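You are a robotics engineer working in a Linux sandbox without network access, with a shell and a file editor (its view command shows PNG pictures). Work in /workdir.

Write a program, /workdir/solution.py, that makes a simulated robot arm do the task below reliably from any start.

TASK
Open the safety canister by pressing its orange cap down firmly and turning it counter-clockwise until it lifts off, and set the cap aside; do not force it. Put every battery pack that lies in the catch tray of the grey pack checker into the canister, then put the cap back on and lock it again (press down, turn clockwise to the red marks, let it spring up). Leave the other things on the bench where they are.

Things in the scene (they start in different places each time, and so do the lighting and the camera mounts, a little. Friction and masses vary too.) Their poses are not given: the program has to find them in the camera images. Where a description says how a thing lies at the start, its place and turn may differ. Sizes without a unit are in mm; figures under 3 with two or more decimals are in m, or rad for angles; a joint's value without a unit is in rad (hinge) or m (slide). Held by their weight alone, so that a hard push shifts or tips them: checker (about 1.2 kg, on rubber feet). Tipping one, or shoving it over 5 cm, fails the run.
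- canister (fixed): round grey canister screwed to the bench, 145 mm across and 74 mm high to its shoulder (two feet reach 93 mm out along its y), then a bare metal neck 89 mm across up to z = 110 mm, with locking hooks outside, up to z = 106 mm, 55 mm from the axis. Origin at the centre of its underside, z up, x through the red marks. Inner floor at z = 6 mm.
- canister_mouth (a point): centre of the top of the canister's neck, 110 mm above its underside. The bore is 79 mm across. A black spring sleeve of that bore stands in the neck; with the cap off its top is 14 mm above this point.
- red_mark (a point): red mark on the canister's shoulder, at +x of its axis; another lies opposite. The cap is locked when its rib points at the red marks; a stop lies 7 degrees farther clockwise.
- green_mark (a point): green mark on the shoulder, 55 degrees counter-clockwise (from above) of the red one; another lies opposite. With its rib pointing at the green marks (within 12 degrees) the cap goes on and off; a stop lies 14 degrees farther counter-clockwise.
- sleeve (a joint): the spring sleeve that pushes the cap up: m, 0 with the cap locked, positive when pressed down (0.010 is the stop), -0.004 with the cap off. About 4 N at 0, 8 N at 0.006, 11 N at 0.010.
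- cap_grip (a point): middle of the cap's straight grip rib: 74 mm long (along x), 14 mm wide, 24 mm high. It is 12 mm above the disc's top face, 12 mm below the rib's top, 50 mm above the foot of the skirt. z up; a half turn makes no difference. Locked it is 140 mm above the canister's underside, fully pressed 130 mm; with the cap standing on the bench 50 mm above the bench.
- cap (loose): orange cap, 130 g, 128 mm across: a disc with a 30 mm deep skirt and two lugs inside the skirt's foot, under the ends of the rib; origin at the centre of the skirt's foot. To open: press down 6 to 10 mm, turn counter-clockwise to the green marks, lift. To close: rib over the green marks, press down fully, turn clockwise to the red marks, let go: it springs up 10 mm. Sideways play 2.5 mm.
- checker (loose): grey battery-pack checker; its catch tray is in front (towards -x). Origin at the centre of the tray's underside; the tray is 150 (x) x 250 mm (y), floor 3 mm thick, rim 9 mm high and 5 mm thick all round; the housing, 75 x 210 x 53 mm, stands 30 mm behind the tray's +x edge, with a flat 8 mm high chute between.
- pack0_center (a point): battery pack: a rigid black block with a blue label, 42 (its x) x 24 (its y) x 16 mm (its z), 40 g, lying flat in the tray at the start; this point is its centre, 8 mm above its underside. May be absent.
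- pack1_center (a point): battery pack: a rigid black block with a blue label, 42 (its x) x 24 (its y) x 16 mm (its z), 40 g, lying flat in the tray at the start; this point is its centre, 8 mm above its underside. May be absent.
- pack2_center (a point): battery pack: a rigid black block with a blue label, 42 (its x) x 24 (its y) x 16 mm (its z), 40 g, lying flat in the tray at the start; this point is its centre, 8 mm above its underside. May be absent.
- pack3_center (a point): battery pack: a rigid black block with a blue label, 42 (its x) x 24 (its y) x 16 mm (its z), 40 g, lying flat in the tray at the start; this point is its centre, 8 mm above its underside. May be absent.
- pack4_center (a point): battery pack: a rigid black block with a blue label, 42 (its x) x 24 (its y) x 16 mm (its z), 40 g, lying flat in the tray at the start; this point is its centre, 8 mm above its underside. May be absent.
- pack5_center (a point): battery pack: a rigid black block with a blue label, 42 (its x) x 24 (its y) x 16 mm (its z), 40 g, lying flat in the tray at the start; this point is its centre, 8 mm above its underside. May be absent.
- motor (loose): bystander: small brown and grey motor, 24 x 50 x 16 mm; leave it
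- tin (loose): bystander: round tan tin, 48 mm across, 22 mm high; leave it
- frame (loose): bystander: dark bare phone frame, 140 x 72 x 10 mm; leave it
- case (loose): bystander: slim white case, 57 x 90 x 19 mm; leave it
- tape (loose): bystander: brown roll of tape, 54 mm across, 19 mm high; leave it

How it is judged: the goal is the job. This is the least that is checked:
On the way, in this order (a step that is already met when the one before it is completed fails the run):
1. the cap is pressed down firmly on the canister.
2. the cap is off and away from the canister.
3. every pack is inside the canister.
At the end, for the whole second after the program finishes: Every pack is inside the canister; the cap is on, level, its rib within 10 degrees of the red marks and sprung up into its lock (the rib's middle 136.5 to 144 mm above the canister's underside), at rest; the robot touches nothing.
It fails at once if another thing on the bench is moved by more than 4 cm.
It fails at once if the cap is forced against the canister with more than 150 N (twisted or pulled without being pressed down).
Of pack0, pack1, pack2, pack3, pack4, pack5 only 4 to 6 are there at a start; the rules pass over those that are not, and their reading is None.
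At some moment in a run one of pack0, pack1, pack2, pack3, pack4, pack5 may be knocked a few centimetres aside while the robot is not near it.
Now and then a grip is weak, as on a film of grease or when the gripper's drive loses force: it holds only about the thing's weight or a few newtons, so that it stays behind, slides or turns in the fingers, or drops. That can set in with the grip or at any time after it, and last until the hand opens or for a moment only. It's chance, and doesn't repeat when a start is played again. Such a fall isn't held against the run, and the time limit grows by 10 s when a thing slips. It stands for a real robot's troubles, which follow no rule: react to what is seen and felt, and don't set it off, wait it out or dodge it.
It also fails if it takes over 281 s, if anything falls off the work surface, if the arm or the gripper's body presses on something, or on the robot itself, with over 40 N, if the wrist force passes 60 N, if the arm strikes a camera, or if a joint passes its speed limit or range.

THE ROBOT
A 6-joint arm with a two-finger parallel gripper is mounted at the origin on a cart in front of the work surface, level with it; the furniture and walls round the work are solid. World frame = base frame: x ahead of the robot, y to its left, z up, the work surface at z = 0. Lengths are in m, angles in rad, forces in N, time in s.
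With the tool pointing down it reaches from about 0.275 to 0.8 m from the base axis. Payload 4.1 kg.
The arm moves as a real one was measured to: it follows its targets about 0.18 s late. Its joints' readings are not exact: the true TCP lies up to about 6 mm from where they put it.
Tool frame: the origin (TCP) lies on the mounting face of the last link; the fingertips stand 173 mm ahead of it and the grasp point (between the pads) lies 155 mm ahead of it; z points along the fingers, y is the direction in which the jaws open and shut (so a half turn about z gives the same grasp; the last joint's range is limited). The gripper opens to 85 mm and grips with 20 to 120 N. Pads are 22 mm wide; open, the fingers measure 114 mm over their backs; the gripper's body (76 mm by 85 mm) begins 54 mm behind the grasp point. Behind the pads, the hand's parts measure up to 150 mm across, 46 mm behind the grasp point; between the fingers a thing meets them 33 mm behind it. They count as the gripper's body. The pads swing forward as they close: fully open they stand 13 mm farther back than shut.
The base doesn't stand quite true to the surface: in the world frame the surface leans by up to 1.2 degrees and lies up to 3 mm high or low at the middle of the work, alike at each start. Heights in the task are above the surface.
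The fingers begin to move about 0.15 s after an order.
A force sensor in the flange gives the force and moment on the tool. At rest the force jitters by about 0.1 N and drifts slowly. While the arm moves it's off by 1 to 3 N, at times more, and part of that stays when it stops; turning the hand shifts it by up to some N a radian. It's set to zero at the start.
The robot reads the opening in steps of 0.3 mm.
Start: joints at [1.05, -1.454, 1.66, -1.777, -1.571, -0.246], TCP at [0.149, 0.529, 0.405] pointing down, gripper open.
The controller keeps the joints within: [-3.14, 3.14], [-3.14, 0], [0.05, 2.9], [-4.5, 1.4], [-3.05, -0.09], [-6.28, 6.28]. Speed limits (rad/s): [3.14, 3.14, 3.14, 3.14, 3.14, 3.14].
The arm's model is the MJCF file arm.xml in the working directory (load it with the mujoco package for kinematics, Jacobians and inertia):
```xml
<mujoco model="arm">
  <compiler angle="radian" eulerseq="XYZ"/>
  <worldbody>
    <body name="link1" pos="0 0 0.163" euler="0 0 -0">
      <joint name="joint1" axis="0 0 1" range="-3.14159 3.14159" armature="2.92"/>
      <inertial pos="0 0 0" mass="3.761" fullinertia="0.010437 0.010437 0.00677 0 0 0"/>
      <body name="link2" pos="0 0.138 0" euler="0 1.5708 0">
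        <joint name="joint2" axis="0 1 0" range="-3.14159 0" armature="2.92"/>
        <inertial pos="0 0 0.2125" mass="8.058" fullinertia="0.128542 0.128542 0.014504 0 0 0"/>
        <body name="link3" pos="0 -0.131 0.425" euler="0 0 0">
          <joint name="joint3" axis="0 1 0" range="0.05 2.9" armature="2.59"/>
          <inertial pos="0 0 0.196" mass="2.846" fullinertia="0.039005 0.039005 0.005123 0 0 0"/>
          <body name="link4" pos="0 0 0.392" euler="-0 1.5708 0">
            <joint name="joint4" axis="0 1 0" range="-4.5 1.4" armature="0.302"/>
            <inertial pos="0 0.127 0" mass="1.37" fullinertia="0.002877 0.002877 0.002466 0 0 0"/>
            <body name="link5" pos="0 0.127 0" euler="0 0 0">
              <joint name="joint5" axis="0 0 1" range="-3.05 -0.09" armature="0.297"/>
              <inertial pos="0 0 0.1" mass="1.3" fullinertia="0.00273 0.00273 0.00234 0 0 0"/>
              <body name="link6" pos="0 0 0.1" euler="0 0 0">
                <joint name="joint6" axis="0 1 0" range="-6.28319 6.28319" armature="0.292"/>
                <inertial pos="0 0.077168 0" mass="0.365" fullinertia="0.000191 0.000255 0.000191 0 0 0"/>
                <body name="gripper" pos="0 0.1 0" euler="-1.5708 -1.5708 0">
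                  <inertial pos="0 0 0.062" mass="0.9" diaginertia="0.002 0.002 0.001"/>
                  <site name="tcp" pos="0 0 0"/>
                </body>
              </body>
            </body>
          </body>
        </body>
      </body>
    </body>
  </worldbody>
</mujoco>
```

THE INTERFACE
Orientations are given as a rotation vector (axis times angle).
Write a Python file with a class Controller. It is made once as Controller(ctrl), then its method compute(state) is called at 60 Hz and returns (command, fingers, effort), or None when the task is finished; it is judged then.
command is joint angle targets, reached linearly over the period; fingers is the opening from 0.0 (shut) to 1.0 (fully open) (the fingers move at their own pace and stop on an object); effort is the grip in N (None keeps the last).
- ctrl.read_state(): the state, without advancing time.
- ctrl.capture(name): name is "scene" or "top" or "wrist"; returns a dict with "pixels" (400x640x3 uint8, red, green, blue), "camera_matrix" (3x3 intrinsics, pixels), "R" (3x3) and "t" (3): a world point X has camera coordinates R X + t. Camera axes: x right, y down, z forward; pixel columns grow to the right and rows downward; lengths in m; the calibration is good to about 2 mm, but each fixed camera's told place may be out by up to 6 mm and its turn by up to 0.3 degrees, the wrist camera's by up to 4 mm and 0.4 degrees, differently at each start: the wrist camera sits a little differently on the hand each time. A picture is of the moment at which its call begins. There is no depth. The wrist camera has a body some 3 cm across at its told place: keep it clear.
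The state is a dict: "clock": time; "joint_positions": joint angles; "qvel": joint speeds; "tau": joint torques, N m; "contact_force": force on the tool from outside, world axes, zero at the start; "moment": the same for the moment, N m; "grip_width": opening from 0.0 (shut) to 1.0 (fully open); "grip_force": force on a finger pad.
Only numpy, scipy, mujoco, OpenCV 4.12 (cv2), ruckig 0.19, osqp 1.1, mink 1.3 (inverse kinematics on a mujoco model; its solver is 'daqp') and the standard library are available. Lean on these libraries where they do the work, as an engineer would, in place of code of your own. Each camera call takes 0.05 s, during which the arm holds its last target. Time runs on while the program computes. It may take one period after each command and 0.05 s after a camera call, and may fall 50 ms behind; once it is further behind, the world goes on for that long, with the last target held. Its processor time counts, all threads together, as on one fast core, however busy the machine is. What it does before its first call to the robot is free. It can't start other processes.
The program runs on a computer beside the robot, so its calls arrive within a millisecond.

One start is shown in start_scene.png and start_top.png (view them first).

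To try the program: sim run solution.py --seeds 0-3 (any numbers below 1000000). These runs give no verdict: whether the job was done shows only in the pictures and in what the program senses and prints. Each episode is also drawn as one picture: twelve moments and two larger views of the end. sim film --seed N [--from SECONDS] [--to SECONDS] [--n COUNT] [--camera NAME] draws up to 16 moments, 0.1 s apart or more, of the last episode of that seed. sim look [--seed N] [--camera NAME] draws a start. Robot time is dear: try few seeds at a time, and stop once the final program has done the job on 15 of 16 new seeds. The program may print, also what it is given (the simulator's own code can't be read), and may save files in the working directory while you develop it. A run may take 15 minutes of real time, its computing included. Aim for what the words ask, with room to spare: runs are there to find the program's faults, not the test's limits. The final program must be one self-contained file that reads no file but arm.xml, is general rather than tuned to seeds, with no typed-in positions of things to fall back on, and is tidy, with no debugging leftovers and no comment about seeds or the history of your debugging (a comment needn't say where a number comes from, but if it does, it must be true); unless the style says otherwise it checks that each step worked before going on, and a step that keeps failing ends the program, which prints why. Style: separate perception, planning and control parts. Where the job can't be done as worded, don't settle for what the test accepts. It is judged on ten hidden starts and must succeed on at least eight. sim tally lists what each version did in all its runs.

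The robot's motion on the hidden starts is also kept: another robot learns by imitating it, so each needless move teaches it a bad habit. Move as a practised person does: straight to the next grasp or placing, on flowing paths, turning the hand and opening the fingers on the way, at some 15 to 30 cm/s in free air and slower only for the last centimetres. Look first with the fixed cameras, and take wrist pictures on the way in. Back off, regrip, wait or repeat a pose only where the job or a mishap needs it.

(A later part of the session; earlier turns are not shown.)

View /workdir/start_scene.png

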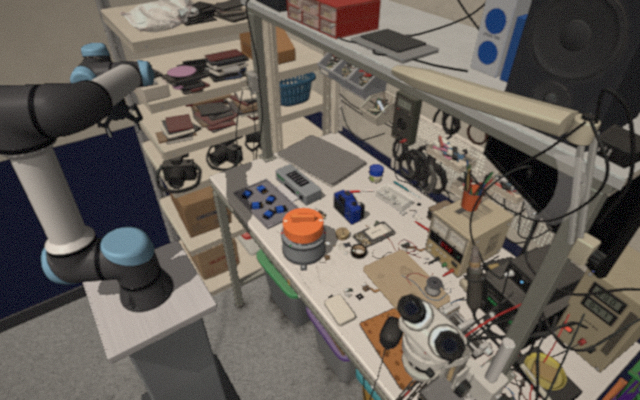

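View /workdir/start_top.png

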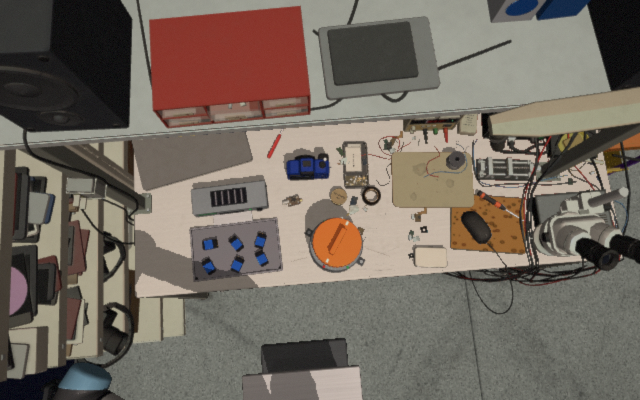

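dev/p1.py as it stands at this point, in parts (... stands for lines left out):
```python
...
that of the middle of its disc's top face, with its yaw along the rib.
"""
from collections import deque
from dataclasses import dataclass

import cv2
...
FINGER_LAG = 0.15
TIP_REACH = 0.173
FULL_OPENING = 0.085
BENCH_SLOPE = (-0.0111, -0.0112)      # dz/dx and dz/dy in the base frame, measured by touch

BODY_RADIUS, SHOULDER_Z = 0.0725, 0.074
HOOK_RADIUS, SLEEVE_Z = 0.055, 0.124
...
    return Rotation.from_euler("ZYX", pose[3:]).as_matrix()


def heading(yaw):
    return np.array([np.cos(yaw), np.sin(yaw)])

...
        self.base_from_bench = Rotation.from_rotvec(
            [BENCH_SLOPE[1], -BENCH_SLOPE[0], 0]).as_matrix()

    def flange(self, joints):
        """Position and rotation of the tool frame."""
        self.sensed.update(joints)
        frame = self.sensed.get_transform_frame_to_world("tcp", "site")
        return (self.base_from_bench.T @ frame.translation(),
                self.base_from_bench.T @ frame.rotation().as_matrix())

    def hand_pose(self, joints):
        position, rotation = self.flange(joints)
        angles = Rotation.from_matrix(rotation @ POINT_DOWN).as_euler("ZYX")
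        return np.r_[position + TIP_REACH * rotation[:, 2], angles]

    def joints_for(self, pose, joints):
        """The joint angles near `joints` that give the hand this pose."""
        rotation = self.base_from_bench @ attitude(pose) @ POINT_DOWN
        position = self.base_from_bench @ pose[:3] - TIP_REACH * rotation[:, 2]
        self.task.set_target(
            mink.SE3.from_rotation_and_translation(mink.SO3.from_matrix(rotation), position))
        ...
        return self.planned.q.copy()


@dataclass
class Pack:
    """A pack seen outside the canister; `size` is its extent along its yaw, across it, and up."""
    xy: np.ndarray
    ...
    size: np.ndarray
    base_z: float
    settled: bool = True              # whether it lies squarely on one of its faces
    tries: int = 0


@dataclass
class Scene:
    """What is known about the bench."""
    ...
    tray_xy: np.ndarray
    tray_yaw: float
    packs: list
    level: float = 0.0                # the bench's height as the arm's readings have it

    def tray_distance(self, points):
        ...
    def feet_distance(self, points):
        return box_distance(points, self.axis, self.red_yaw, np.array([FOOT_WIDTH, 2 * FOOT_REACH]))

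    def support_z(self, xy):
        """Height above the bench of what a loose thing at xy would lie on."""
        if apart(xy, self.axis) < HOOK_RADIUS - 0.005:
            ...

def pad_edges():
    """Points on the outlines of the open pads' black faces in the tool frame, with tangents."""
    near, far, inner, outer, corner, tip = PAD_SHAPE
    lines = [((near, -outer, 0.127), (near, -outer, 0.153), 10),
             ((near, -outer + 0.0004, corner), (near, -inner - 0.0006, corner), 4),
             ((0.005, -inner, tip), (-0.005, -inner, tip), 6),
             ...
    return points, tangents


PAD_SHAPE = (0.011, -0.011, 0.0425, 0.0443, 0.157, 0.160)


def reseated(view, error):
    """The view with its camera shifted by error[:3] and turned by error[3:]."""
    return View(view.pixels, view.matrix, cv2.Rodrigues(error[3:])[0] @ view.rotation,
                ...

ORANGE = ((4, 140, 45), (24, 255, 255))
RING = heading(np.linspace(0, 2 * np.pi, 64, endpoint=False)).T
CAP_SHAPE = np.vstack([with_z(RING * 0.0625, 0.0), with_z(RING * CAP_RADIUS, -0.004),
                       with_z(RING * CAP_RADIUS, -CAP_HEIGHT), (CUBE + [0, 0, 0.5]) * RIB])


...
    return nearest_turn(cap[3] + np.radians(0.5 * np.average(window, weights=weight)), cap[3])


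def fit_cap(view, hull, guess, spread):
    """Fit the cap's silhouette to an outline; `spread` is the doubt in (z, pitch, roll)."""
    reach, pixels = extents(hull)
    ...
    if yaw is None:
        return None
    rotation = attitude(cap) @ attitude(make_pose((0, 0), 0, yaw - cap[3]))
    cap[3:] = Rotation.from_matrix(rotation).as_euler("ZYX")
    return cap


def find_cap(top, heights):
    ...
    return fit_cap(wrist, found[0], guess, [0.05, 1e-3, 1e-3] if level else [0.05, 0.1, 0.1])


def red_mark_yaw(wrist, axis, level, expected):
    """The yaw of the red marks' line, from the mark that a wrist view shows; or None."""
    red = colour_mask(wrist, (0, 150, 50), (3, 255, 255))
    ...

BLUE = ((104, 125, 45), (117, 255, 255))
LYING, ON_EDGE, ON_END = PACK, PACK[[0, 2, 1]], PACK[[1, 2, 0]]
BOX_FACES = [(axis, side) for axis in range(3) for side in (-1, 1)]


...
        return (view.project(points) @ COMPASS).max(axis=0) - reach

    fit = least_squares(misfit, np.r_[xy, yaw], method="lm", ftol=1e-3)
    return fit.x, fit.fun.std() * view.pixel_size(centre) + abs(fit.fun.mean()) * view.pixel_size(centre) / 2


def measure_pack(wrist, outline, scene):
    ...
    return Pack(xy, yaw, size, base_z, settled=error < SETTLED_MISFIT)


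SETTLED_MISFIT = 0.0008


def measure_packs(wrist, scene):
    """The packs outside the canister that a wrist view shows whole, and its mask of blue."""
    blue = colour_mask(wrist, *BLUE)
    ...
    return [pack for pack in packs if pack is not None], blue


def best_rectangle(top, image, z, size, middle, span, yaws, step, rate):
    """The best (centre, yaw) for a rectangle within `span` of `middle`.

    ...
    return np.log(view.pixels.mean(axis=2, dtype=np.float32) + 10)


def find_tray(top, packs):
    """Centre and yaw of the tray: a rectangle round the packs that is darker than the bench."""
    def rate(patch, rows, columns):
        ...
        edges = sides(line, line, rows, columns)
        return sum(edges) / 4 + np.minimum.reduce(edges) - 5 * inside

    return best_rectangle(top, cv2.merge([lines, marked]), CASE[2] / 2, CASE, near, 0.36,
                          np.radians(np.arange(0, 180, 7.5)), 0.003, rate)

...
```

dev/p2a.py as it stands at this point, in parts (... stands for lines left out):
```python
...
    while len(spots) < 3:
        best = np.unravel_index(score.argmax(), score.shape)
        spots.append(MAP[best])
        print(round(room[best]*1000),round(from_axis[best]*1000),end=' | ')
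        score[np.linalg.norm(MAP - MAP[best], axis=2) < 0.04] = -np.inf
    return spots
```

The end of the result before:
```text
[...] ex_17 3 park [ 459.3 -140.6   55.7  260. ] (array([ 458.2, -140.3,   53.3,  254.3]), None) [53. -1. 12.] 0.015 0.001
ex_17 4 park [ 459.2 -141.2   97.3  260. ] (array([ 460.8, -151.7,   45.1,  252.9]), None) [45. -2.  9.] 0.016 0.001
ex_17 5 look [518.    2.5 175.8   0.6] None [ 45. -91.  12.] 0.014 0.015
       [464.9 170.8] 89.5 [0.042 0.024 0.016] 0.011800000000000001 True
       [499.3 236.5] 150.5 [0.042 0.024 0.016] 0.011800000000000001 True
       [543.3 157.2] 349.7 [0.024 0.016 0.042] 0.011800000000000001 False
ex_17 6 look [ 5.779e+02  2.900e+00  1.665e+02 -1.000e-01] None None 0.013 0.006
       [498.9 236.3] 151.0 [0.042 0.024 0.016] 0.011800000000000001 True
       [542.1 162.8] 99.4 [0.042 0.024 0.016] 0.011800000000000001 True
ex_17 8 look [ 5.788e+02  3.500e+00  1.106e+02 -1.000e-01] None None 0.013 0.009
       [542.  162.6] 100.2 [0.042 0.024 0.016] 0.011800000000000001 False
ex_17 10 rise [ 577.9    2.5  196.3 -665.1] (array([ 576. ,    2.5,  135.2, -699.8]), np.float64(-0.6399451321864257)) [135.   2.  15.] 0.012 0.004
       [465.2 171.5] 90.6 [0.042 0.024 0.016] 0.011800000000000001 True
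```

```bash
cd /workdir/dev; python - <<'E'
s=open('p1.py').read()
s=s.replace('''CAP_SHAPE = np.vstack([with_z(RING * 0.0625, 0.0), with_z(RING * CAP_RADIUS, -0.004),
                       with_z(RING * CAP_RADIUS, -CAP_HEIGHT), (CUBE + [0, 0, 0.5]) * RIB])''','''CAP_SHAPE = np.vstack([with_z(RING * 0.0617, 0.0), with_z(RING * 0.0632, -0.004),
                       with_z(RING * 0.0632, -CAP_HEIGHT), (CUBE + [0, 0, 0.5]) * RIB])''')
s=s.replace("from dataclasses import dataclass","from contextlib import contextmanager\nfrom dataclasses import dataclass, field")
s=s.replace('''BENCH_SLOPE = (-0.0111, -0.0112)      # dz/dx and dz/dy in the base frame, measured by touch''','''BENCH_SLOPE = (-0.0111, -0.0112)      # dz/dx and dz/dy in the base frame, measured by touch
BASE_HEIGHT = -0.007                  # of the base's origin above the bench's plane, likewise''')
s=s.replace('''        return (self.base_from_bench.T @ frame.translation(),
''','''        return (self.to_bench(frame.translation()),
''').replace('''    def flange(self''','''    def to_bench(self, point):
        return self.base_from_bench.T @ point + [0, 0, BASE_HEIGHT]

    def flange(self''').replace("position = self.base_from_bench @ pose[:3] - TIP","position = self.base_from_bench @ raised(pose, -BASE_HEIGHT)[:3] - TIP")
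s=s.replace('''def heading(yaw):''','''def pose_from(position, rotation, yaw):
    """The pose with this position and attitude whose yaw lies closest to the given one."""
    angles = Rotation.from_matrix(rotation).as_euler("ZYX")
    return np.r_[position, nearest_turn(angles[0], yaw, 2 * np.pi), angles[1:]]


def half_turned_to(pose, yaw):
    """The pose or its half turn about its own z, whichever has its yaw closer to the given one."""
    turns = round((nearest_turn(pose[3], yaw) - pose[3]) / np.pi)
    return np.r_[pose[:3], pose[3] + turns * np.pi, pose[4:] * (-1) ** (turns % 2)]


def along_axis(pose, distance):
    """The pose moved along its own z."""
    return np.r_[pose[:3] + distance * attitude(pose)[:, 2], pose[3:]]


def heading(yaw):''')
s=s.replace('''        angles = Rotation.from_matrix(rotation @ POINT_DOWN).as_euler("ZYX")
        return np.r_[position + TIP_REACH * rotation[:, 2], angles]''','''        return pose_from(position + TIP_REACH * rotation[:, 2], rotation @ POINT_DOWN,
                         joints[0] - joints[5])''')
s=s.replace('''    cap[3:] = Rotation.from_matrix(rotation).as_euler("ZYX")
    return cap
''','''    return pose_from(cap[:3], rotation, yaw)
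''')
s=s.replace("    tries: int = 0\n","")
s=s.replace("@dataclass\nclass Pack","@dataclass(eq=False)\nclass Pack")
s=s.replace('''    level: float = 0.0   ''','''    blue_things: list = field(default_factory=list)     # places of blue things that are no packs
    level: float = 0.0   ''')
# cap fitting with several starting leans
a=s.index("def fit_cap");b=s.index("def red_mark_yaw")
s=s[:a]+'''def fit_cap(view, hull, guess, spread, leans=((0.0, 0.0),)):
    """Fit the cap's silhouette to an outline, starting from each of the leans; None if it fails.

    `spread` is the doubt in the guess's (z, pitch, roll).
    """
    reach, pixels = extents(hull)
    clear = ~view.covers(pixels)
    if clear.sum() < len(clear) / 3:
        return None
    start = np.delete(guess, 3)

    def misfit(values):
        pose = np.insert(values, 3, guess[3])
        model = view.project(pose[:3] + CAP_SHAPE @ attitude(pose).T) @ COMPASS
        return np.r_[(model.max(axis=0) - reach)[clear], (values[2:] - start[2:]) / spread]

    fits = [least_squares(misfit, start + np.r_[0, 0, 0, lean], x_scale=[1e-3] * 3 + [1e-2] * 2,
                          loss="soft_l1", ftol=1e-3, max_nfev=25) for lean in leans]
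    for fit in sorted(fits, key=lambda fit: fit.cost):
        cap = np.insert(fit.x, 3, guess[3])
        yaw = rib_yaw(view, cap)
        if yaw is not None and np.median(np.abs(fit.fun[:-3])) < 1.5:
            rotation = attitude(cap) @ attitude(make_pose((0, 0), 0, yaw - cap[3]))
            return pose_from(cap[:3], rotation, yaw)
    return None


def find_locked_cap(top):
    """The rough pose of the cap on the canister, from the top camera; or None."""
    found = cap_outline(top)
    return found and fit_cap(top, *found, spread=[1e-4, 1e-4, 1e-4])


def find_fallen_cap(view, level):
    """The pose of a cap that may lie anywhere and lean any way; or None."""
    found = cap_outline(view, heights=level + np.array([CAP_HEIGHT, 0.07, 0.10, LOOSE_Z, 0.16]))
    leans = [(0.0, 0.0)] + list(0.45 * RING[::8])
    cap = found and fit_cap(view, *found, spread=[0.05, 0.3, 0.3], leans=leans)
    if cap is not None and np.hypot(*cap[4:]) < 0.07:
        return fit_cap(view, found[0], np.r_[cap[:4], 0, 0], spread=[0.05, 1e-3, 1e-3])
    return cap


def measure_cap(wrist, expected, pitch_doubt=1e-3, roll_doubt=1e-3):
    """The pose of a cap that lies about as expected, from the wrist camera; or None."""
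    found = cap_outline(wrist, expected)
    return found and fit_cap(wrist, found[0], np.r_[found[1][:2], expected[2:]],
                             spread=[0.05, pitch_doubt, roll_doubt])


'''+s[b:]
s=s.replace('''    return fit.x, fit.fun.std() * view.pixel_size(centre) + abs(fit.fun.mean()) * view.pixel_size(centre) / 2
''','''    return fit.x, (fit.fun.std() + abs(fit.fun.mean()) / 2) * view.pixel_size(centre)
''')
s=s.replace("\n\nSETTLED_MISFIT = 0.0008\n","").replace("BOX_FACES =","SETTLED_MISFIT = 0.0009\nBOX_FACES =",1)
s=s.replace("PAD_SHAPE = (0.011, -0.011, 0.0425, 0.0443, 0.157, 0.160)\n\n\n","").replace("    near, far, inner, outer, corner, tip = PAD_SHAPE\n","    near, far, inner, outer, corner, tip = 0.011, -0.011, 0.0425, 0.0443, 0.157, 0.160\n")
s=s.replace("CASE, near, 0.36,","CASE, near, 0.42,")
s=s.replace('''def find_tray(top''','''def find_tray(top''')
s=s.replace('''def best_rectangle(''','''def track_from_wrist(scene, wrist):
    """Bring scene.packs up to date with a wrist view; returns the packs that it shows."""
    seen, blue = measure_packs(wrist, scene)
    seen = [pack for pack in seen if scene.may_be_pack(pack.xy)]

    def unaccounted(pack):
        if any(apart(pack.xy, other.xy) < 0.018 for other in seen):
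            return False
        top = with_z(pack.xy + 0.008 * RING[::8], pack.base_z + pack.size[2])
        sight = np.linspace(top.mean(axis=0), wrist.origin, 30)
        screened = any(point[2] < scene.level + scene.support_z(point[:2]) for point in sight[1:])
        return screened or wrist.covers(wrist.project(top)).any() or wrist.sample(blue, top[None]).any()

    scene.packs = seen + [pack for pack in scene.packs if unaccounted(pack)]
    return seen


def track_from_top(scene, top):
    """Add to scene.packs those that the top view shows in new places, in place of moved ones."""
    mouth = top.on_plane(top.project(np.r_[scene.axis, SLEEVE_Z]), TRAY_FLOOR_Z + PACK[2])
    seen = [pack for pack in find_packs(top)
            if scene.may_be_pack(pack.xy) and apart(pack.xy, mouth) > BORE_RADIUS + 0.008]
    unseen = [old for old in scene.packs if all(apart(old.xy, pack.xy) > 0.015 for pack in seen)]
    for pack in [p for p in seen if all(apart(old.xy, p.xy) > 0.015 for old in scene.packs)]:
        moved = min(unseen, key=lambda old: apart(old.xy, pack.xy), default=None)
        if moved is not None and apart(moved.xy, pack.xy) < 0.08:
            unseen.remove(moved)
            scene.packs.remove(moved)
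        pack.base_z = scene.level + scene.support_z(pack.xy)
        scene.packs.append(pack)


def best_rectangle(''')
s=s.replace('''    def support_z''','''    def may_be_pack(self, xy):
        """Whether a blue patch there can be a pack: on the bench and not blue from the start."""
        cell = np.round((xy - MAP[0, 0]) / MAP_STEP).astype(int)
        return bool((0 <= cell).all() and (cell < MAP.shape[:2]).all() and self.open_to_packs[tuple(cell)])

    def support_z''').replace("    blue_things: list = field(default_factory=list)     # places of blue things that are no packs\n","    open_to_packs: np.ndarray = None  # over MAP\n").replace("dataclass, field","dataclass")
s+='''

def map_pack_places(top, bench, scene):
    """The mask over MAP of where blue means a pack: the bench, bar what else is blue on it."""
    blue = top.sample(colour_mask(top, (95, 90, 30), (130, 255, 255)), with_z(MAP, PACK[2]))
    blue[scene.tray_distance(MAP) < 0.01] = 0
    blue = cv2.morphologyEx(blue, cv2.MORPH_OPEN, square(9))
    return bench & (cv2.dilate(blue, square(31)) == 0)


class Cameras:
    """Pictures as views in the bench frame, with the cameras' mounting errors taken out."""

    def __init__(self, ctrl, arm):
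        self.ctrl, self.arm = ctrl, arm
        self.wrist_error = np.zeros(6)        # in the tool frame
        self.top_error = np.zeros(6)

    def told(self, name):
        shot = self.ctrl.capture(name)
        return View(shot["pixels"], shot["camera_matrix"], shot["R"] @ self.arm.base_from_bench,
                    self.arm.to_bench(-shot["R"].T @ shot["t"]))

    def top(self):
        return reseated(self.told("top"), self.top_error)

    def wrist(self):
        """The wrist view, and the hand's pose at its moment."""
        state = self.ctrl.read_state()
        flange, rotation = self.arm.flange(state["joint_positions"])
        error = np.r_[rotation @ self.wrist_error[:3], self.wrist_error[3:]]
        view = reseated(self.told("wrist"), error)
        hide_fingers(view, flange, rotation, state["grip_width"] * FULL_OPENING)
        return view, self.arm.hand_pose(state["joint_positions"])

    def calibrate(self):
        """Find the wrist camera's seat while the fingers are fully open; False if it fails."""
        flange, rotation = self.arm.flange(self.ctrl.read_state()["joint_positions"])
        view = self.told("wrist")
        error = calibrate_wrist(View(view.pixels, view.matrix, view.rotation @ rotation,
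                                     rotation.T @ (view.origin - flange)))
        if error is not None:
            self.wrist_error = error
        return error is not None
'''
p2=open('p2a.py').read().replace("        print(round(room[best]*1000),round(from_axis[best]*1000),end=' | ')\n","")
s+='''

# ======================================================================================== planning

YAW_LIMIT = np.radians(115)           # keeps the wrist camera on the side away from the arm
CAMERA_SEAT = np.array([0.080, -0.022, 0.142])      # in the hand's pose frame
TIP_GAP = 0.0017                      # between the fingertips and the cap's disc

# What travels with the hand: how far it reaches sideways, and below the fingertips.
EMPTY_HAND, WITH_PACK, WITH_CAP = (0.036, 0.0), (0.036, 0.008), (CAP_RADIUS, CAP_HEIGHT + TIP_GAP)


'''+p2+'''

def clear_height(xy, scene, load):
    """The fingertip height at which a load passes freely over each of the points."""
    reach, drop = load[0] + 0.020, load[1] + 0.022
    from_axis = np.linalg.norm(xy - scene.axis, axis=-1)
    obstacles = [(from_axis - HOOK_RADIUS, SLEEVE_Z), (from_axis - BODY_RADIUS, SHOULDER_Z),
                 (scene.housing_distance(xy), HOUSING[2])]
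    if load is not WITH_CAP:
        obstacles.append((np.linalg.norm(xy - scene.cap[:2], axis=-1) - CAP_RADIUS,
                          scene.cap[2] - scene.level + RIB[2]))
    tops = [np.where(distance < reach, top, 0.030) for distance, top in obstacles]
    return scene.level + np.max(tops, axis=0) + drop


def route(start, goal, scene, load):
    """Waypoints of the lowest taut path to `goal`, or to the clear height above it."""
    shares = np.linspace(0, 1, 61)
    poses = start + shares[:, None] * (goal - start)
    heights = clear_height(poses[:, :2], scene, load)
    heights[0], heights[-1] = max(heights[0], start[2]), max(heights[-1], goal[2])
    poses[:, 2] = heights
    if apart(start, goal) < 0.02 and heights[0] - start[2] < 0.02:
        return [poses[-1]]
    waypoints, here = [poses[0]] if heights[0] > start[2] + 0.003 else [], 0
    while here < len(shares) - 1:
        slopes = (heights[here + 1:] - heights[here]) / (shares[here + 1:] - shares[here])
        here += 1 + np.flatnonzero(slopes > slopes.max() - 0.005)[-1]
        waypoints.append(poses[here])
    return waypoints


def hand_yaw(yaw, current):
    """Of the two equal hand yaws, the one within the limit that needs less turning."""
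    yaw = nearest_turn(yaw, current)
    return yaw if abs(yaw) < YAW_LIMIT else nearest_turn(yaw, 0.0)


@dataclass
class Grasp:
    pack: Pack
    pose: np.ndarray
    width: float
    opening: float
    shift: float                      # of the hand from the pack's middle, along the tool's x
    score: float


def hand_points(opening):
    """Points on the hand's lower outline, from the fingertips, in the hand's pose frame."""
    inner = opening / 2
    rows = [(0.011, inner, 0.0), (0.011, inner + 0.009, 0.0), (0.011, inner + 0.0145, 0.006),
            (0.020, inner + 0.033, 0.040), (0.038, 0.043, 0.070), (0.038, 0.0, 0.070)]
    points = [(k * x, side * y, z) for x, y, z in rows for k in (-1, -0.5, 0, 0.5, 1)
              for side in (-1, 1)]
    return np.vstack([points, CAMERA_SEAT + 0.03 * CUBE])


def clearance(points, pack, scene):
    """For each row of hand points, the least sideways distance to anything that is as high."""
    from_axis = np.linalg.norm(points[..., :2] - scene.axis, axis=-1)
    from_cap = np.linalg.norm(points[..., :2] - scene.cap[:2], axis=-1)
    rim = np.abs(scene.tray_distance(points) + RIM_WIDTH / 2) - RIM_WIDTH / 2
    obstacles = [(rim - 0.002, RIM_Z), (from_axis - BODY_RADIUS, SHOULDER_Z),
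                 (from_axis - HOOK_RADIUS, SLEEVE_Z), (scene.feet_distance(points), FOOT_Z),
                 (scene.housing_distance(points) - 0.002, HOUSING[2])]
    obstacles = [(distance, scene.level + top) for distance, top in obstacles]
    obstacles += [(from_cap - CAP_RADIUS, scene.cap[2]),
                  (box_distance(points, scene.cap[:2], scene.cap[3], RIB), scene.cap[2] + RIB[2])]
    obstacles += [(box_distance(points, other.xy, other.yaw, other.size), other.base_z + other.size[2])
                  for other in scene.packs if other is not pack]
    return np.min([np.where(points[..., 2] < top + 0.002, distance, 1.0).min(axis=-1)
                   for distance, top in obstacles], axis=0)


def plan_grasp(pack, scene, current_yaw, failed):
    """The best grasp on a pack: roomy, central, deep, little turning and unlike the failed ones."""
    top = pack.base_z + pack.size[2]
    best = None
    for crosswise in (0, 1):
        width, length = pack.size[1 - crosswise], pack.size[crosswise]
        yaw = hand_yaw(pack.yaw + crosswise * np.pi / 2, current_yaw)
        options = np.array([(play, shift * (length - 0.016), depth) for play in (0.007, 0.004)
                            for shift in (0, -0.15, 0.15, -0.3, 0.3) for depth in (0.012, 0.0075)])
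        plays, shifts, depths = options.T
        outline = {play: hand_points(width + 2 * play) for play in set(plays)}
        points = np.array([outline[play] + [shift, 0, top - depth] for play, shift, depth in options])
        points[..., :2] = pack.xy + points[..., :2] @ turn2(yaw).T
        room = clearance(points, pack, scene)
        repeats = sum(apart(pose, pack.xy) < 0.02 and abs(nearest_turn(pose[3], yaw) - yaw) < 0.4
                      for pose in failed)
        scores = (np.minimum(room, 0.005) + 3 * np.minimum(room - 0.002, 0) + 0.5 * plays
                  - 0.35 * np.abs(shifts) + 0.4 * depths - 0.006 * (width > 0.03)
                  - 0.0006 * abs(yaw - current_yaw) - 0.012 * repeats)
        k = scores.argmax()
        if best is None or scores[k] > best.score:
            pose = make_pose(pack.xy + shifts[k] * heading(yaw), top - depths[k], yaw)
            best = Grasp(pack, pose, width, width + 2 * plays[k], shifts[k], scores[k])
    return best


def plan_release(grasp, scene, beside):
    """The hand's pose for letting a pack into the bore, and the pack's offset from the axis.

    Packs go in side by side in pairs, which keeps the pile well below the cap; `beside` is the
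    offset of the first of a pair when this is the second.
    """
    across = np.pi / 2 if grasp.width < 0.03 else 0.0
    yaw = grasp.pose[3]
    if beside is None:
        offset = 0.0135 * heading(nearest_turn(yaw + across, np.pi / 2))
    else:
        offset = -beside
        yaw = hand_yaw(np.arctan2(offset[1], offset[0]) - across, yaw)
    xy = scene.axis + offset + grasp.shift * heading(yaw)
    return make_pose(xy, scene.level + SLEEVE_Z + 0.003, yaw), offset


def hand_for_cap(target, hand, cap):
    """The hand's pose that brings the cap to `target`, given both poses at some moment."""
    turn = attitude(target) @ attitude(cap).T
    return pose_from(target[:3] + turn @ (hand[:3] - cap[:3]), turn @ attitude(hand), target[3])


# ========================================================================================= control

FREE_SPEED, NEAR_SPEED, CREEP_SPEED = 0.28, 0.08, 0.007
TURN_RATE = 1.6
RAMP_TIME = 0.3
JOINT_SPEED_LIMIT = 2.8
BUMP_FORCE = 14.0


class Blocked(Exception):
    """The hand met more force than the move allows."""


class Dropped(Exception):
    """The fingers closed on nothing while they should hold something."""


class Stroke:
    """A straight, jerk-limited change of pose. Strokes add up, so overlapping ones blend."""

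    def __init__(self, change, start, speed, turn_rate, ramp):
        cruise = max(np.linalg.norm(change[:3]) / speed, np.linalg.norm(change[3:]) / turn_rate, ramp)
        limits = ruckig.InputParameter(1)
        limits.target_position = [1.0]
        limits.max_velocity = [1 / cruise]
        limits.max_acceleration = [1.5 / (cruise * ramp)]
        limits.max_jerk = [4.5 / (cruise * ramp ** 2)]
        self.profile = ruckig.Trajectory(1)
        ruckig.Ruckig(1).calculate(limits, self.profile)
        self.change, self.start = change, start
        self.braking, self.end = start + cruise, start + self.profile.duration

    def done_by(self, time):
        return self.change * self.profile.at_time(max(min(time, self.end) - self.start, 0.0))[0][0]


class Hand:
    """Moves the hand and fingers. Methods that take time are generators that yield each period."""

    def __init__(self, arm, state):
        self.arm, self.state = arm, state
        self.joints = np.array(state["joint_positions"])
        self.goal = arm.hand_pose(self.joints)
        self.strokes = []
        self.time = self.lead = self.commanded_time = 0.0
        self.fingers, self.effort, self.held = FULL_OPENING, 30.0, None
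        self.forces = deque([np.zeros(3)], maxlen=12)
        self.zero, self.drift = np.zeros(3), np.zeros(3)
        self.guard = self.bumped

    # ---- each period

    def sense(self, state):
        self.time += min(state["clock"] - self.state["clock"], CAPTURE_TIME + PERIOD)
        self.state = state
        self.forces.append(np.array(state["contact_force"]))
        self.drift += (self.forces[-1] - self.drift) * PERIOD / 0.25

    def setpoint(self, time):
        return self.goal - sum(stroke.change - stroke.done_by(time) for stroke in self.strokes)

    def command(self):
        self.strokes = [stroke for stroke in self.strokes if stroke.end > self.time]
        time = self.time + PERIOD + self.lead
        step = self.arm.joints_for(self.setpoint(time), self.joints) - self.joints
        allowed = JOINT_SPEED_LIMIT * max(time - self.commanded_time, PERIOD)
        self.joints = self.joints + step * min(1.0, allowed / (np.abs(step).max() + 1e-12))
        self.commanded_time, self.lead = time, 0.0
        return self.joints, self.fingers / FULL_OPENING, self.effort

    def tick(self):
        yield
        if self.strokes and self.guard():
            self.stop_at(self.pose)
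            raise Blocked
        if self.held is not None and self.opening < min(self.held - 0.004, 0.012):
            self.held = None
            self.stop_at(self.setpoint(self.time))
            raise Dropped

    # ---- what is felt

    @property
    def pose(self):
        return self.arm.hand_pose(self.state["joint_positions"])

    @property
    def opening(self):
        return self.state["grip_width"] * FULL_OPENING

    @property
    def force(self):
        return self.forces[-1] - self.zero

    def tare(self):
        self.zero = np.median(self.forces, axis=0)

    def bumped(self):
        return np.linalg.norm(self.forces[-1] - self.drift) > BUMP_FORCE

    def grip_is_weak(self):
        return self.state["grip_force"] < 0.5 * self.effort

    @contextmanager
    def guarded(self, guard):
        """Within the block a move stops and raises Blocked when guard() is true."""
        usual, self.guard = self.guard, guard
        try:
            yield
        finally:
            self.guard = usual

    # ---- moving

    def stop_at(self, pose):
        self.goal, self.strokes = pose, []

    def begin(self, pose, speed=FREE_SPEED, turn_rate=TURN_RATE, ramp=RAMP_TIME):
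        """Start a stroke from the last goal to `pose`, on top of any that are running."""
        self.strokes.append(Stroke(pose - self.goal, self.time, speed, turn_rate, ramp))
        self.goal = pose.copy()

    def until(self, time):
        while self.time < time - PERIOD / 2:
            yield from self.tick()

    def pause(self, duration):
        yield from self.until(self.time + duration)

    def coast(self):
        """Wait until the running strokes brake, which is when the next one blends in."""
        yield from self.until(max((stroke.braking for stroke in self.strokes), default=0.0))

    def finish(self):
        """Wait until the strokes end; the arm follows about as late as the fingers do."""
        yield from self.until(max((stroke.end for stroke in self.strokes), default=0.0))

    def settle(self):
        yield from self.finish()
        yield from self.pause(ARM_LAG + 0.05)

    def move(self, pose, speed=FREE_SPEED, **pace):
        self.begin(pose, speed, **pace)
        yield from self.coast()

    def follow(self, waypoints):
        for waypoint in waypoints:
            yield from self.move(waypoint)

    def feel_down(self, z, force, speed=CREEP_SPEED):
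        """Creep down until pushed back with `force` (True) or down at z (False)."""
        try:
            with self.guarded(lambda: self.force[2] > force):
                yield from self.move(at_height(self.goal, z), speed, ramp=0.15)
                yield from self.finish()
        except Blocked:
            return True
        return False

    def ready_for_picture(self):
        """Run half a capture ahead, so that the path stays even while the target is held."""
        self.lead = CAPTURE_TIME / 2
        yield from self.tick()

    # ---- fingers

    def open(self, opening):
        self.fingers, self.held = opening, None

    def release(self, opening):
        """Open the fingers and wait until they have let go."""
        free = min(self.opening + 0.002, opening - 0.001)
        self.open(opening)
        deadline = self.time + 1.0
        while self.opening < free and self.time < deadline:
            yield from self.tick()

    def grip(self, effort, narrowest, widest):
        """Close the fingers; True if they stop on something of a width in the range."""
        self.fingers, self.effort = 0.0, effort
        yield from self.pause(FINGER_LAG + 0.04)
        openings, deadline = deque(maxlen=4), self.time + 1.5
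        while self.time < deadline and (len(openings) < 4 or np.ptp(openings) > 0.0004):
            openings.append(self.opening)
            yield from self.tick()
        if narrowest < self.opening < widest:
            self.held = self.opening
        return self.held is not None


# ============================================================================================ task

CAP_EFFORT, PACK_EFFORT = 60.0, 30.0
CAP_OPENING = 0.040
STOP_FORCE = 15.5                     # well over the sleeve's spring, so the stop is reached
SURVEY_Z = 0.19
CAP_TRIES, SPARE_PACK_TRIES = 5, 8


class Failure(Exception):
    """The job cannot be finished."""


class Setback(Exception):
    """A step did not work and may be tried again."""


MISHAPS = (Blocked, Dropped, Setback)


class Job:
    """The steps of the task, as generators that yield each period."""

    def __init__(self, hand, cameras):
        self.hand, self.cameras = hand, cameras
        self.scene = None
        self.spots = []
        self.packs_left = 0
        self.beside = None
        self.failed_grasps = []
        self.locked_z = None          # of the cap as the wrist camera first saw it

    def run(self):
        self.survey_start()
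        yield from self.leave_start()
        yield from self.keep_trying("open the canister", self.open_canister)
        yield from self.stow_packs()
        yield from self.keep_trying("lock the canister", self.lock_canister)

    def report(self, text):
        print(f"{self.hand.state['clock']:6.1f} s  {text}")

    def report_mishap(self, step, mishap):
        self.report(f"could not {step}: {str(mishap) or type(mishap).__name__.lower()}")

    # ---- looking

    def survey_start(self):
        if not self.cameras.calibrate():
            self.report("the pads do not show clearly; using the wrist camera's told place")
        top = self.cameras.top()
        cap, packs = find_locked_cap(top), find_packs(top)
        if cap is None or not packs:
            raise Failure("the top camera does not show the cap and the packs")
        cap = half_turned_to(cap, 0.0)
        scene = self.scene = Scene(cap[:2], cap[3], cap, *find_tray(top, packs), packs)
        scene.packs = [pack for pack in packs if scene.tray_distance(pack.xy) < 0]
        self.packs_left = len(scene.packs)
        bench, things, marks = map_bench(top, scene)
        scene.open_to_packs = map_pack_places(top, bench, scene)
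        self.spots = parking_spots(bench, things, marks, scene)
        self.report(f"{self.packs_left} packs lie in the tray")

    def wrist_view(self):
        yield from self.hand.ready_for_picture()
        return self.cameras.wrist()

    def adopt_canister(self, wrist, cap):
        """Take the canister's place from the first close view, and line the top camera up."""
        scene, shift = self.scene, cap[:2] - self.scene.axis
        scene.axis, scene.level, self.locked_z = cap[:2], cap[2] - LOCKED_Z, cap[2]
        scene.red_yaw = red_mark_yaw(wrist, scene.axis, scene.level, cap[3]) or cap[3]
        self.cameras.top_error[:2] = shift
        scene.tray_xy = scene.tray_xy + shift
        self.spots = [spot + shift for spot in self.spots]
        for pack in scene.packs:
            pack.xy, pack.base_z = pack.xy + shift, scene.level + TRAY_FLOOR_Z

    def survey_poses(self):
        """Poses to search from: above where the hand is, then round the canister and the tray."""
        scene, here = self.scene, self.hand.goal
        aside = scene.axis - scene.tray_xy
        aside = 0.13 * aside / np.linalg.norm(aside)
        places = [scene.axis - aside, scene.axis + aside, scene.tray_xy]
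        return [make_pose(here, max(here[2], scene.level + SURVEY_Z), here[3])] + [
            make_pose(xy - [0.03, 0], scene.level + SURVEY_Z, 0.0) for xy in places]

    def go_and_stop(self, pose):
        yield from self.hand.follow(route(self.hand.goal, pose, self.scene, EMPTY_HAND))
        yield from self.hand.settle()

    # ---- the cap

    def leave_start(self):
        """Draw the hand in sideways first: a rack stands just ahead of the start pose."""
        hand, cap = self.hand, self.scene.cap
        hand.open(CAP_OPENING)
        way = raised(cap, 0.065) - hand.goal
        yield from hand.move(hand.goal + way * [0.12, 0.25, 0.2, 0.2, 0, 0], ramp=0.4)

    def keep_trying(self, name, step):
        for _ in range(CAP_TRIES):
            try:
                yield from step()
                return
            except MISHAPS as mishap:
                self.report_mishap(name, mishap)
            yield from self.let_go_and_find_cap()
        raise Failure(f"could not {name} in {CAP_TRIES} tries")

    def let_go_and_find_cap(self):
        hand, scene = self.hand, self.scene
        yield from hand.release(CAP_OPENING)
        with hand.guarded(lambda: False):
            clear = max(scene.level + 0.11, min(hand.goal[2] + 0.06, scene.level + SURVEY_Z + 0.025))
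            yield from hand.move(make_pose(hand.goal, clear, hand.goal[3]), 0.2)
            yield from hand.settle()
        poses = self.survey_poses()
        for _ in range(len(poses) + 2):
            cap = find_fallen_cap(self.cameras.wrist()[0], scene.level)
            if cap is not None:
                scene.cap = cap
                return
            found = cap_outline(self.cameras.top(), heights=(CAP_HEIGHT, 0.08, LOOSE_Z))
            if found is not None and apart(found[1], hand.goal) > 0.04:
                poses.insert(0, make_pose(found[1], poses[0][2] if poses else clear, hand.goal[3]))
            if poses:
                yield from self.go_and_stop(poses.pop(0))
        raise Failure("the cap is lost or does not lie with its rib up")

    def cap_is_seated(self):
        scene = self.scene
        return (apart(scene.cap, scene.axis) < 0.006 and np.hypot(*scene.cap[4:]) < 0.07
                and scene.cap[2] - scene.level < LOOSE_Z + 0.008)

    def cap_is_aside(self):
        scene = self.scene
        return (apart(scene.cap, scene.axis) > 0.145 and scene.cap[2] - scene.level < CAP_HEIGHT + 0.012
                and scene.tray_distance(scene.cap) > CAP_RADIUS - 0.01)

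    def approach_cap(self):
        """Go above the cap, with the half turn that suits the work on the canister."""
        hand, scene = self.hand, self.scene
        scene.cap = half_turned_to(scene.cap, hand_yaw(scene.cap[3], scene.red_yaw + UNLOCK_TURN / 2))
        hand.open(CAP_OPENING)
        yield from hand.follow(route(hand.goal, along_axis(scene.cap, 0.070), scene, EMPTY_HAND))

    def grasp_cap(self):
        """From above the cap: measure it on the way down and grip its rib."""
        hand, scene = self.hand, self.scene
        above = RIB[2] + 0.012
        hand.begin(along_axis(scene.cap, above))
        yield from hand.pause(0.2)
        wrist, _ = yield from self.wrist_view()
        doubt = 0.1 if scene.cap[4:].any() and np.hypot(*scene.cap[4:]) > 0.05 else 1e-3
        cap = measure_cap(wrist, scene.cap, doubt, doubt)
        if cap is None:
            raise Setback("the wrist camera does not show the cap where it should be")
        if self.locked_z is None:
            self.adopt_canister(wrist, cap)
        far_off = apart(cap, scene.cap) > 0.012 or abs(cap[3] - scene.cap[3]) > 0.2
        scene.cap = cap
        hand.begin(along_axis(cap, above), ramp=RAMP_TIME if far_off else 0.2)
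        yield from hand.finish() if far_off else hand.pause(0.05)
        yield from hand.move(along_axis(cap, TIP_GAP), NEAR_SPEED)
        yield from hand.finish()
        hand.tare()
        if not (yield from hand.grip(CAP_EFFORT, RIB[1] - 0.004, RIB[1] + 0.004)):
            raise Setback("the fingers did not close on the rib")
        if hand.grip_is_weak():
            raise Setback("the grip on the rib is weak")

    def cap_in_hand(self):
        """A (hand, cap) pair of poses that tells how the cap hangs in the fingers."""
        wrist, hand = yield from self.wrist_view()
        usual = along_axis(hand, -TIP_GAP)
        cap = measure_cap(wrist, usual, pitch_doubt=0.1)
        if cap is None:
            return hand, usual
        slid = np.linalg.norm(cap[:3] - usual[:3]) > 0.0025
        return hand, cap if slid or np.abs(cap[3:] - usual[3:]).max() > 0.045 else usual

    def press_cap(self, pressed):
        """Press the cap down to its stop, which the hand should meet at the pose `pressed`."""
        hand = self.hand
        spring_z = pressed[2] + LOOSE_Z - PRESSED_Z + 0.002

        def resisted():
            allowed = STOP_FORCE if hand.pose[2] < spring_z else 6.0
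            return hand.force[2] > allowed or np.hypot(*hand.force[:2]) > 20.0

        with hand.guarded(resisted):
            if hand.goal[2] > spring_z + 0.005:
                yield from hand.move(at_height(pressed, spring_z - 0.004), NEAR_SPEED)
            yield from hand.move(raised(pressed, 0.0025), 0.04, ramp=0.2)
        if not (yield from hand.feel_down(pressed[2] - 0.006 - RIB[2], STOP_FORCE)):
            raise Setback("the cap did not reach its stop")
        if hand.goal[2] > pressed[2] + 0.003:
            raise Setback("the cap stopped too high")
        yield from hand.pause(0.1)

    def turn_cap(self, angle):
        hand = self.hand
        twist, width = hand.state["moment"][2], hand.opening

        def resisted():
            return (abs(hand.state["moment"][2] - twist) > 0.9 or hand.opening > width + 0.0016
                    or np.hypot(*hand.force[:2]) > 28.0)

        with hand.guarded(resisted):
            yield from hand.move(hand.goal + [0, 0, 0, angle, 0, 0], turn_rate=1.1, ramp=0.25)
            yield from hand.finish()

    def lift_cap(self, height):
        """Raise the gripped cap, stopping at once if it catches."""
        hand = self.hand
        with hand.guarded(lambda: hand.force[2] < -9.0):
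            yield from hand.move(raised(hand.goal, height), 0.04, ramp=0.2)

    def open_canister(self):
        hand, scene = self.hand, self.scene
        if self.locked_z is not None and self.cap_is_aside():
            return
        yield from self.approach_cap()
        yield from self.grasp_cap()
        to_green = scene.red_yaw + UNLOCK_TURN - scene.cap[3]
        if self.cap_is_seated() and (abs(to_green) > 0.1 or scene.cap[2] < self.locked_z):
            yield from self.press_cap(make_pose(scene.axis, scene.level + PRESSED_Z + TIP_GAP, scene.cap[3]))
            yield from self.turn_cap(to_green)
            if hand.grip_is_weak():
                yield from self.lift_cap(0.005)
                raise Setback("the grip on the rib is weak")
        yield from self.lift_cap(0.012)
        yield from self.park_cap()
        self.report("the cap is off and set aside")

    def park_cap(self):
        hand, scene = self.hand, self.scene
        spot, yaw = self.spots[0], hand.goal[3]
        if apart(spot, scene.axis) > 0.3:
            # At the bench's end the camera faces back over the bench, away from the furniture.
            back = np.arctan2(*(scene.axis - spot)[::-1])
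            yaw = np.clip(yaw, back - 1.2, back + 1.2)
        target = make_pose(spot, scene.level + CAP_HEIGHT, yaw)
        yield from hand.follow(route(hand.goal, target, scene, WITH_CAP))
        down = hand_for_cap(target, *(yield from self.cap_in_hand()))
        hand.tare()
        try:
            with hand.guarded(lambda: hand.force[2] > 7.0):
                if hand.goal[2] > down[2] + 0.04:
                    yield from hand.move(raised(down, 0.028))
                yield from hand.move(raised(down, 0.003), NEAR_SPEED)
        except Blocked:
            self.spots = self.spots[1:] + self.spots[:1]
            raise
        if not (yield from hand.feel_down(down[2] - 0.008, 4.0)):
            raise Setback("the cap did not meet the bench")
        scene.cap = target
        yield from hand.release(CAP_OPENING)

    def lock_canister(self):
        hand, scene = self.hand, self.scene
        if self.cap_is_locked():
            return
        yield from self.approach_cap()
        yield from self.grasp_cap()
        if self.cap_is_seated():
            yaw = scene.cap[3]
            pressed = make_pose(scene.axis, scene.level + PRESSED_Z + TIP_GAP, yaw)
        else:
            yaw = scene.red_yaw + UNLOCK_TURN
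            target = make_pose(scene.axis, scene.level + PRESSED_Z, yaw)
            yield from hand.follow(route(hand.goal, target, scene, WITH_CAP))
            pressed = hand_for_cap(target, *(yield from self.cap_in_hand()))
            hand.tare()
            yield from hand.move(raised(pressed, SLEEVE_Z + CAP_HEIGHT - PRESSED_Z + 0.002), ramp=0.25)
        yield from self.press_cap(pressed)
        yield from self.turn_cap(scene.red_yaw - yaw)
        yield from self.lift_cap(LOCKED_Z - PRESSED_Z - 0.0012)
        yield from hand.finish()
        yield from hand.release(CAP_OPENING)
        yield from hand.move(raised(hand.goal, 0.06), 0.2)
        yield from hand.settle()
        cap = measure_cap(self.cameras.wrist()[0], make_pose(scene.axis, self.locked_z, scene.red_yaw))
        if cap is not None:
            scene.cap = cap
        if cap is None or not self.cap_is_locked():
            raise Setback("the cap has not sprung up into its lock")
        self.report("the cap is locked")

    def cap_is_locked(self):
        cap, red_yaw = self.scene.cap, self.scene.red_yaw
        return (self.cap_is_seated() and abs(cap[2] - self.locked_z) < 0.0025
                and abs(nearest_turn(cap[3], red_yaw) - red_yaw) < np.radians(6))

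    # ---- the packs

    def stow_packs(self):
        scene = self.scene
        for _ in range(self.packs_left + SPARE_PACK_TRIES):
            try:
                grasp = yield from self.grasp_pack()
                yield from self.release_pack(grasp)
            except MISHAPS as mishap:
                self.report_mishap("stow a pack", mishap)
                yield from self.find_stray_pack(isinstance(mishap, Dropped))
            if not scene.packs and self.packs_left > 0:
                yield from self.find_stray_pack(False)
            if not scene.packs:
                self.report("every pack is in the canister")
                return
        raise Failure("the packs could not all be stowed")

    def best_grasp(self, packs):
        yaw = self.hand.goal[3]
        grasps = [plan_grasp(pack, self.scene, yaw, self.failed_grasps) for pack in packs]
        return max(grasps, key=lambda grasp: grasp.score - 0.003 * apart(grasp.pose, self.hand.goal))

    def grasp_pack(self):
        hand, scene = self.hand, self.scene
        grasp = self.best_grasp(scene.packs)
        hand.open(max(grasp.opening, 0.038))
        yield from hand.follow(route(hand.goal, raised(grasp.pose, 0.07), scene, EMPTY_HAND))
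        above = 0.026
        hand.begin(raised(grasp.pose, above if hand.goal[2] < grasp.pose[2] + 0.08 else 0.06))
        yield from hand.pause(0.17)
        wrist, _ = yield from self.wrist_view()
        seen = [pack for pack in track_from_wrist(scene, wrist) if apart(pack.xy, grasp.pose) < 0.06]
        if not seen:
            raise Setback("the pack is not where it was")
        grasp = self.best_grasp([min(seen, key=lambda pack: apart(pack.xy, grasp.pose))])
        hand.open(grasp.opening)
        far_off = apart(grasp.pose, hand.goal) > 0.008 or abs(grasp.pose[3] - hand.goal[3]) > 0.25
        if far_off:
            hand.begin(at_height(grasp.pose, max(hand.goal[2], grasp.pose[2] + above)))
            yield from hand.coast()
            yield from hand.pause(RAMP_TIME / 2)
        else:
            hand.begin(at_height(grasp.pose, hand.goal[2]), ramp=0.15)
            yield from hand.coast()
        if hand.goal[2] > grasp.pose[2] + above + 0.01:
            yield from hand.move(raised(grasp.pose, above))
        try:
            yield from self.close_on_pack(grasp)
        except (Blocked, Setback):
            self.failed_grasps.append(grasp.pose)
            raise
        scene.packs.remove(grasp.pack)
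        return grasp

    def close_on_pack(self, grasp):
        hand, pack = self.hand, grasp.pack
        top = pack.base_z + pack.size[2]
        hand.tare()
        if pack.settled and self.scene.tray_distance(pack.xy) < 0:
            with hand.guarded(lambda: hand.force[2] > 7.0):
                yield from hand.move(grasp.pose, NEAR_SPEED, ramp=0.25)
                yield from hand.finish()
        else:
            yield from hand.move(at_height(grasp.pose, top + 0.008), NEAR_SPEED)
            if (yield from hand.feel_down(grasp.pose[2], 5.0, speed=0.012)):
                if hand.goal[2] > top - 0.005:
                    raise Setback("a finger landed on something")
                yield from hand.move(raised(hand.goal, 0.002), ramp=0.1)
        for _ in range(2):
            if not (yield from hand.grip(PACK_EFFORT, PACK[2] - 0.004, PACK[0] + 0.008)):
                raise Setback("the fingers did not close on the pack")
            if not hand.grip_is_weak():
                return
            self.report("the grip on the pack is weak")
            yield from hand.release(grasp.opening)
        raise Setback("the grip stays weak")

    def release_pack(self, grasp):
        hand, scene = self.hand, self.scene
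        pose, offset = plan_release(grasp, scene, self.beside)
        yield from hand.follow(route(hand.goal, pose, scene, WITH_PACK))
        yield from hand.move(pose, 0.1)
        yield from hand.finish()
        hand.open(hand.opening + 0.012)
        yield from hand.tick()
        top = self.cameras.top()
        yield from hand.release(hand.fingers)
        self.packs_left -= 1
        self.beside = offset if self.beside is None else None
        track_from_top(scene, top)

    def find_stray_pack(self, dropped):
        """Look round until every pack that is still to be stowed has been found."""
        hand, scene = self.hand, self.scene
        over_mouth = dropped and apart(hand.pose, scene.axis) < 0.10
        yield from hand.release(max(hand.opening + 0.01, 0.05) if hand.held else max(hand.fingers, 0.05))
        with hand.guarded(lambda: False):
            yield from hand.move(at_height(hand.goal, max(hand.goal[2] + 0.01, scene.level + 0.09)), 0.2)
            yield from hand.settle()
        for pose in self.survey_poses() + [None]:
            track_from_wrist(scene, self.cameras.wrist()[0])
            track_from_top(scene, self.cameras.top())
            if len(scene.packs) >= self.packs_left:
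                return
            if pose is not None:
                yield from self.go_and_stop(pose)
        if not over_mouth:
            raise Failure("a pack is nowhere to be seen")
        self.report("the pack fell into the canister")
        self.packs_left -= 1


class Controller:
    def __init__(self, ctrl):
        arm = Arm()
        self.ctrl = ctrl
        self.hand = Hand(arm, ctrl.read_state())
        self.job = Job(self.hand, Cameras(ctrl, arm))
        self.steps = self.job.run()

    def compute(self, state):
        self.hand.sense(state)
        try:
            next(self.steps)
        except StopIteration:
            return None
        except (Failure, *MISHAPS) as reason:
            self.job.report(f"giving up: {str(reason) or type(reason).__name__.lower()}")
            return None
        self.hand.keep_time(self.ctrl.read_state()["clock"])
        return self.hand.command()
'''
s=s.replace('''    def sense(self, state):
        self.time += min(state["clock"] - self.state["clock"], CAPTURE_TIME + PERIOD)
''','''    def keep_time(self, clock):
        """Advance the strokes' time with the clock, but not across a long hold."""
        self.time += min(clock - self.clock, CAPTURE_TIME + PERIOD)
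        self.clock = clock

    def sense(self, state):
        self.keep_time(state["clock"])
''').replace("        self.strokes = []\n        self.time =","        self.strokes = []\n        self.clock = state[\"clock\"]\n        self.time =")
open('../solution.py','w').write(s)
E
cat > mk.py <<'E'
# builds dev/rec.py: solution.py plus recording (and optional extra dev code)
import sys
s=open('/workdir/solution.py').read()
s+='''
import pickle,os,time,traceback
class _Ctrl:
    def __init__(s,c): s.c=c;s.pics=[]
    def read_state(s): return s.c.read_state()
    def capture(s,n):
        st=s.c.read_state();c=s.c.capture(n);s.pics.append(dict(c,name=n,st=st));return c
_C=Controller
class Controller(_C):
    def __init__(s,ctrl):
        super().__init__(_Ctrl(ctrl));s.log=[]
    def compute(s,st):
        try: r=super().compute(st)
        except Exception: traceback.print_exc();print(traceback.format_exc());r=None
        g=s.steps;names=[]
        while g is not None and hasattr(g,'gi_code'): names.append(g.gi_code.co_name);g=g.gi_yieldfrom
        s.log.append(dict(st,cmd=s.hand.setpoint(s.hand.time),tag='/'.join(names[1:]),f=s.hand.fingers))
        if r is None:
            k=f'{int(time.time()*10)%10**7}';print('rec',k)
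            j=s.job;pickle.dump((s.log,s.ctrl.pics,dict(err=j.cameras.wrist_error,terr=j.cameras.top_error,axis=j.scene.axis,level=j.scene.level,red=j.scene.red_yaw,tray=(j.scene.tray_xy,j.scene.tray_yaw),cap=j.scene.cap,spots=j.spots)),open(f'/workdir/data/r_{k}.pkl','wb'))
            print('level %.1f shift %s cap dz %.1f dyaw %.1f dxy %.1f'%(j.scene.level*1e3,(j.cameras.top_error[:2]*1e3).round(1),(j.scene.cap[2]-j.locked_z)*1e3,np.degrees(j.scene.cap[3]-j.scene.red_yaw),apart(j.scene.cap,j.scene.axis)*1e3))
        return r
_fd=Hand.feel_down
def _f(s,z,force,**k):
    z0=s.goal[2];r=yield from _fd(s,z,force,**k);print('   feel',r,'from %.1f moved %.1f'%(z0*1e3,(z0-s.goal[2])*1e3));return r
Hand.feel_down=_f
'''
for f in sys.argv[1:]: s+=open(f).read()
open('/workdir/dev/rec.py','w').write(s)
E
python mk.py; cd ..; sim run dev/rec.py --seeds 1
```

```text
seed 1: ran (43.08 s, 0.13 s of it while the program computed)
  peaks (forces smoothed over 0.04 s; joint_speed as a share of its limit): {'wrist_N': 20.4, 'joint_speed': 0.52}
  printed:
       0.0 s  4 packs lie in the tray
       feel True from 124.9 moved 2.4
       feel True from 45.4 moved 3.0
      11.2 s  the cap is off and set aside
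      31.5 s  every pack is in the canister
       feel True from 124.9 moved 2.4
      41.7 s  the cap is locked
    rec 2186116
    level 2.7 shift [  5.6 -11.1] cap dz 0.1 dyaw 0.2 dxy 0.9
seed 1 drawn, picture: /workdir/pics/film_40_1.png
1 run
```

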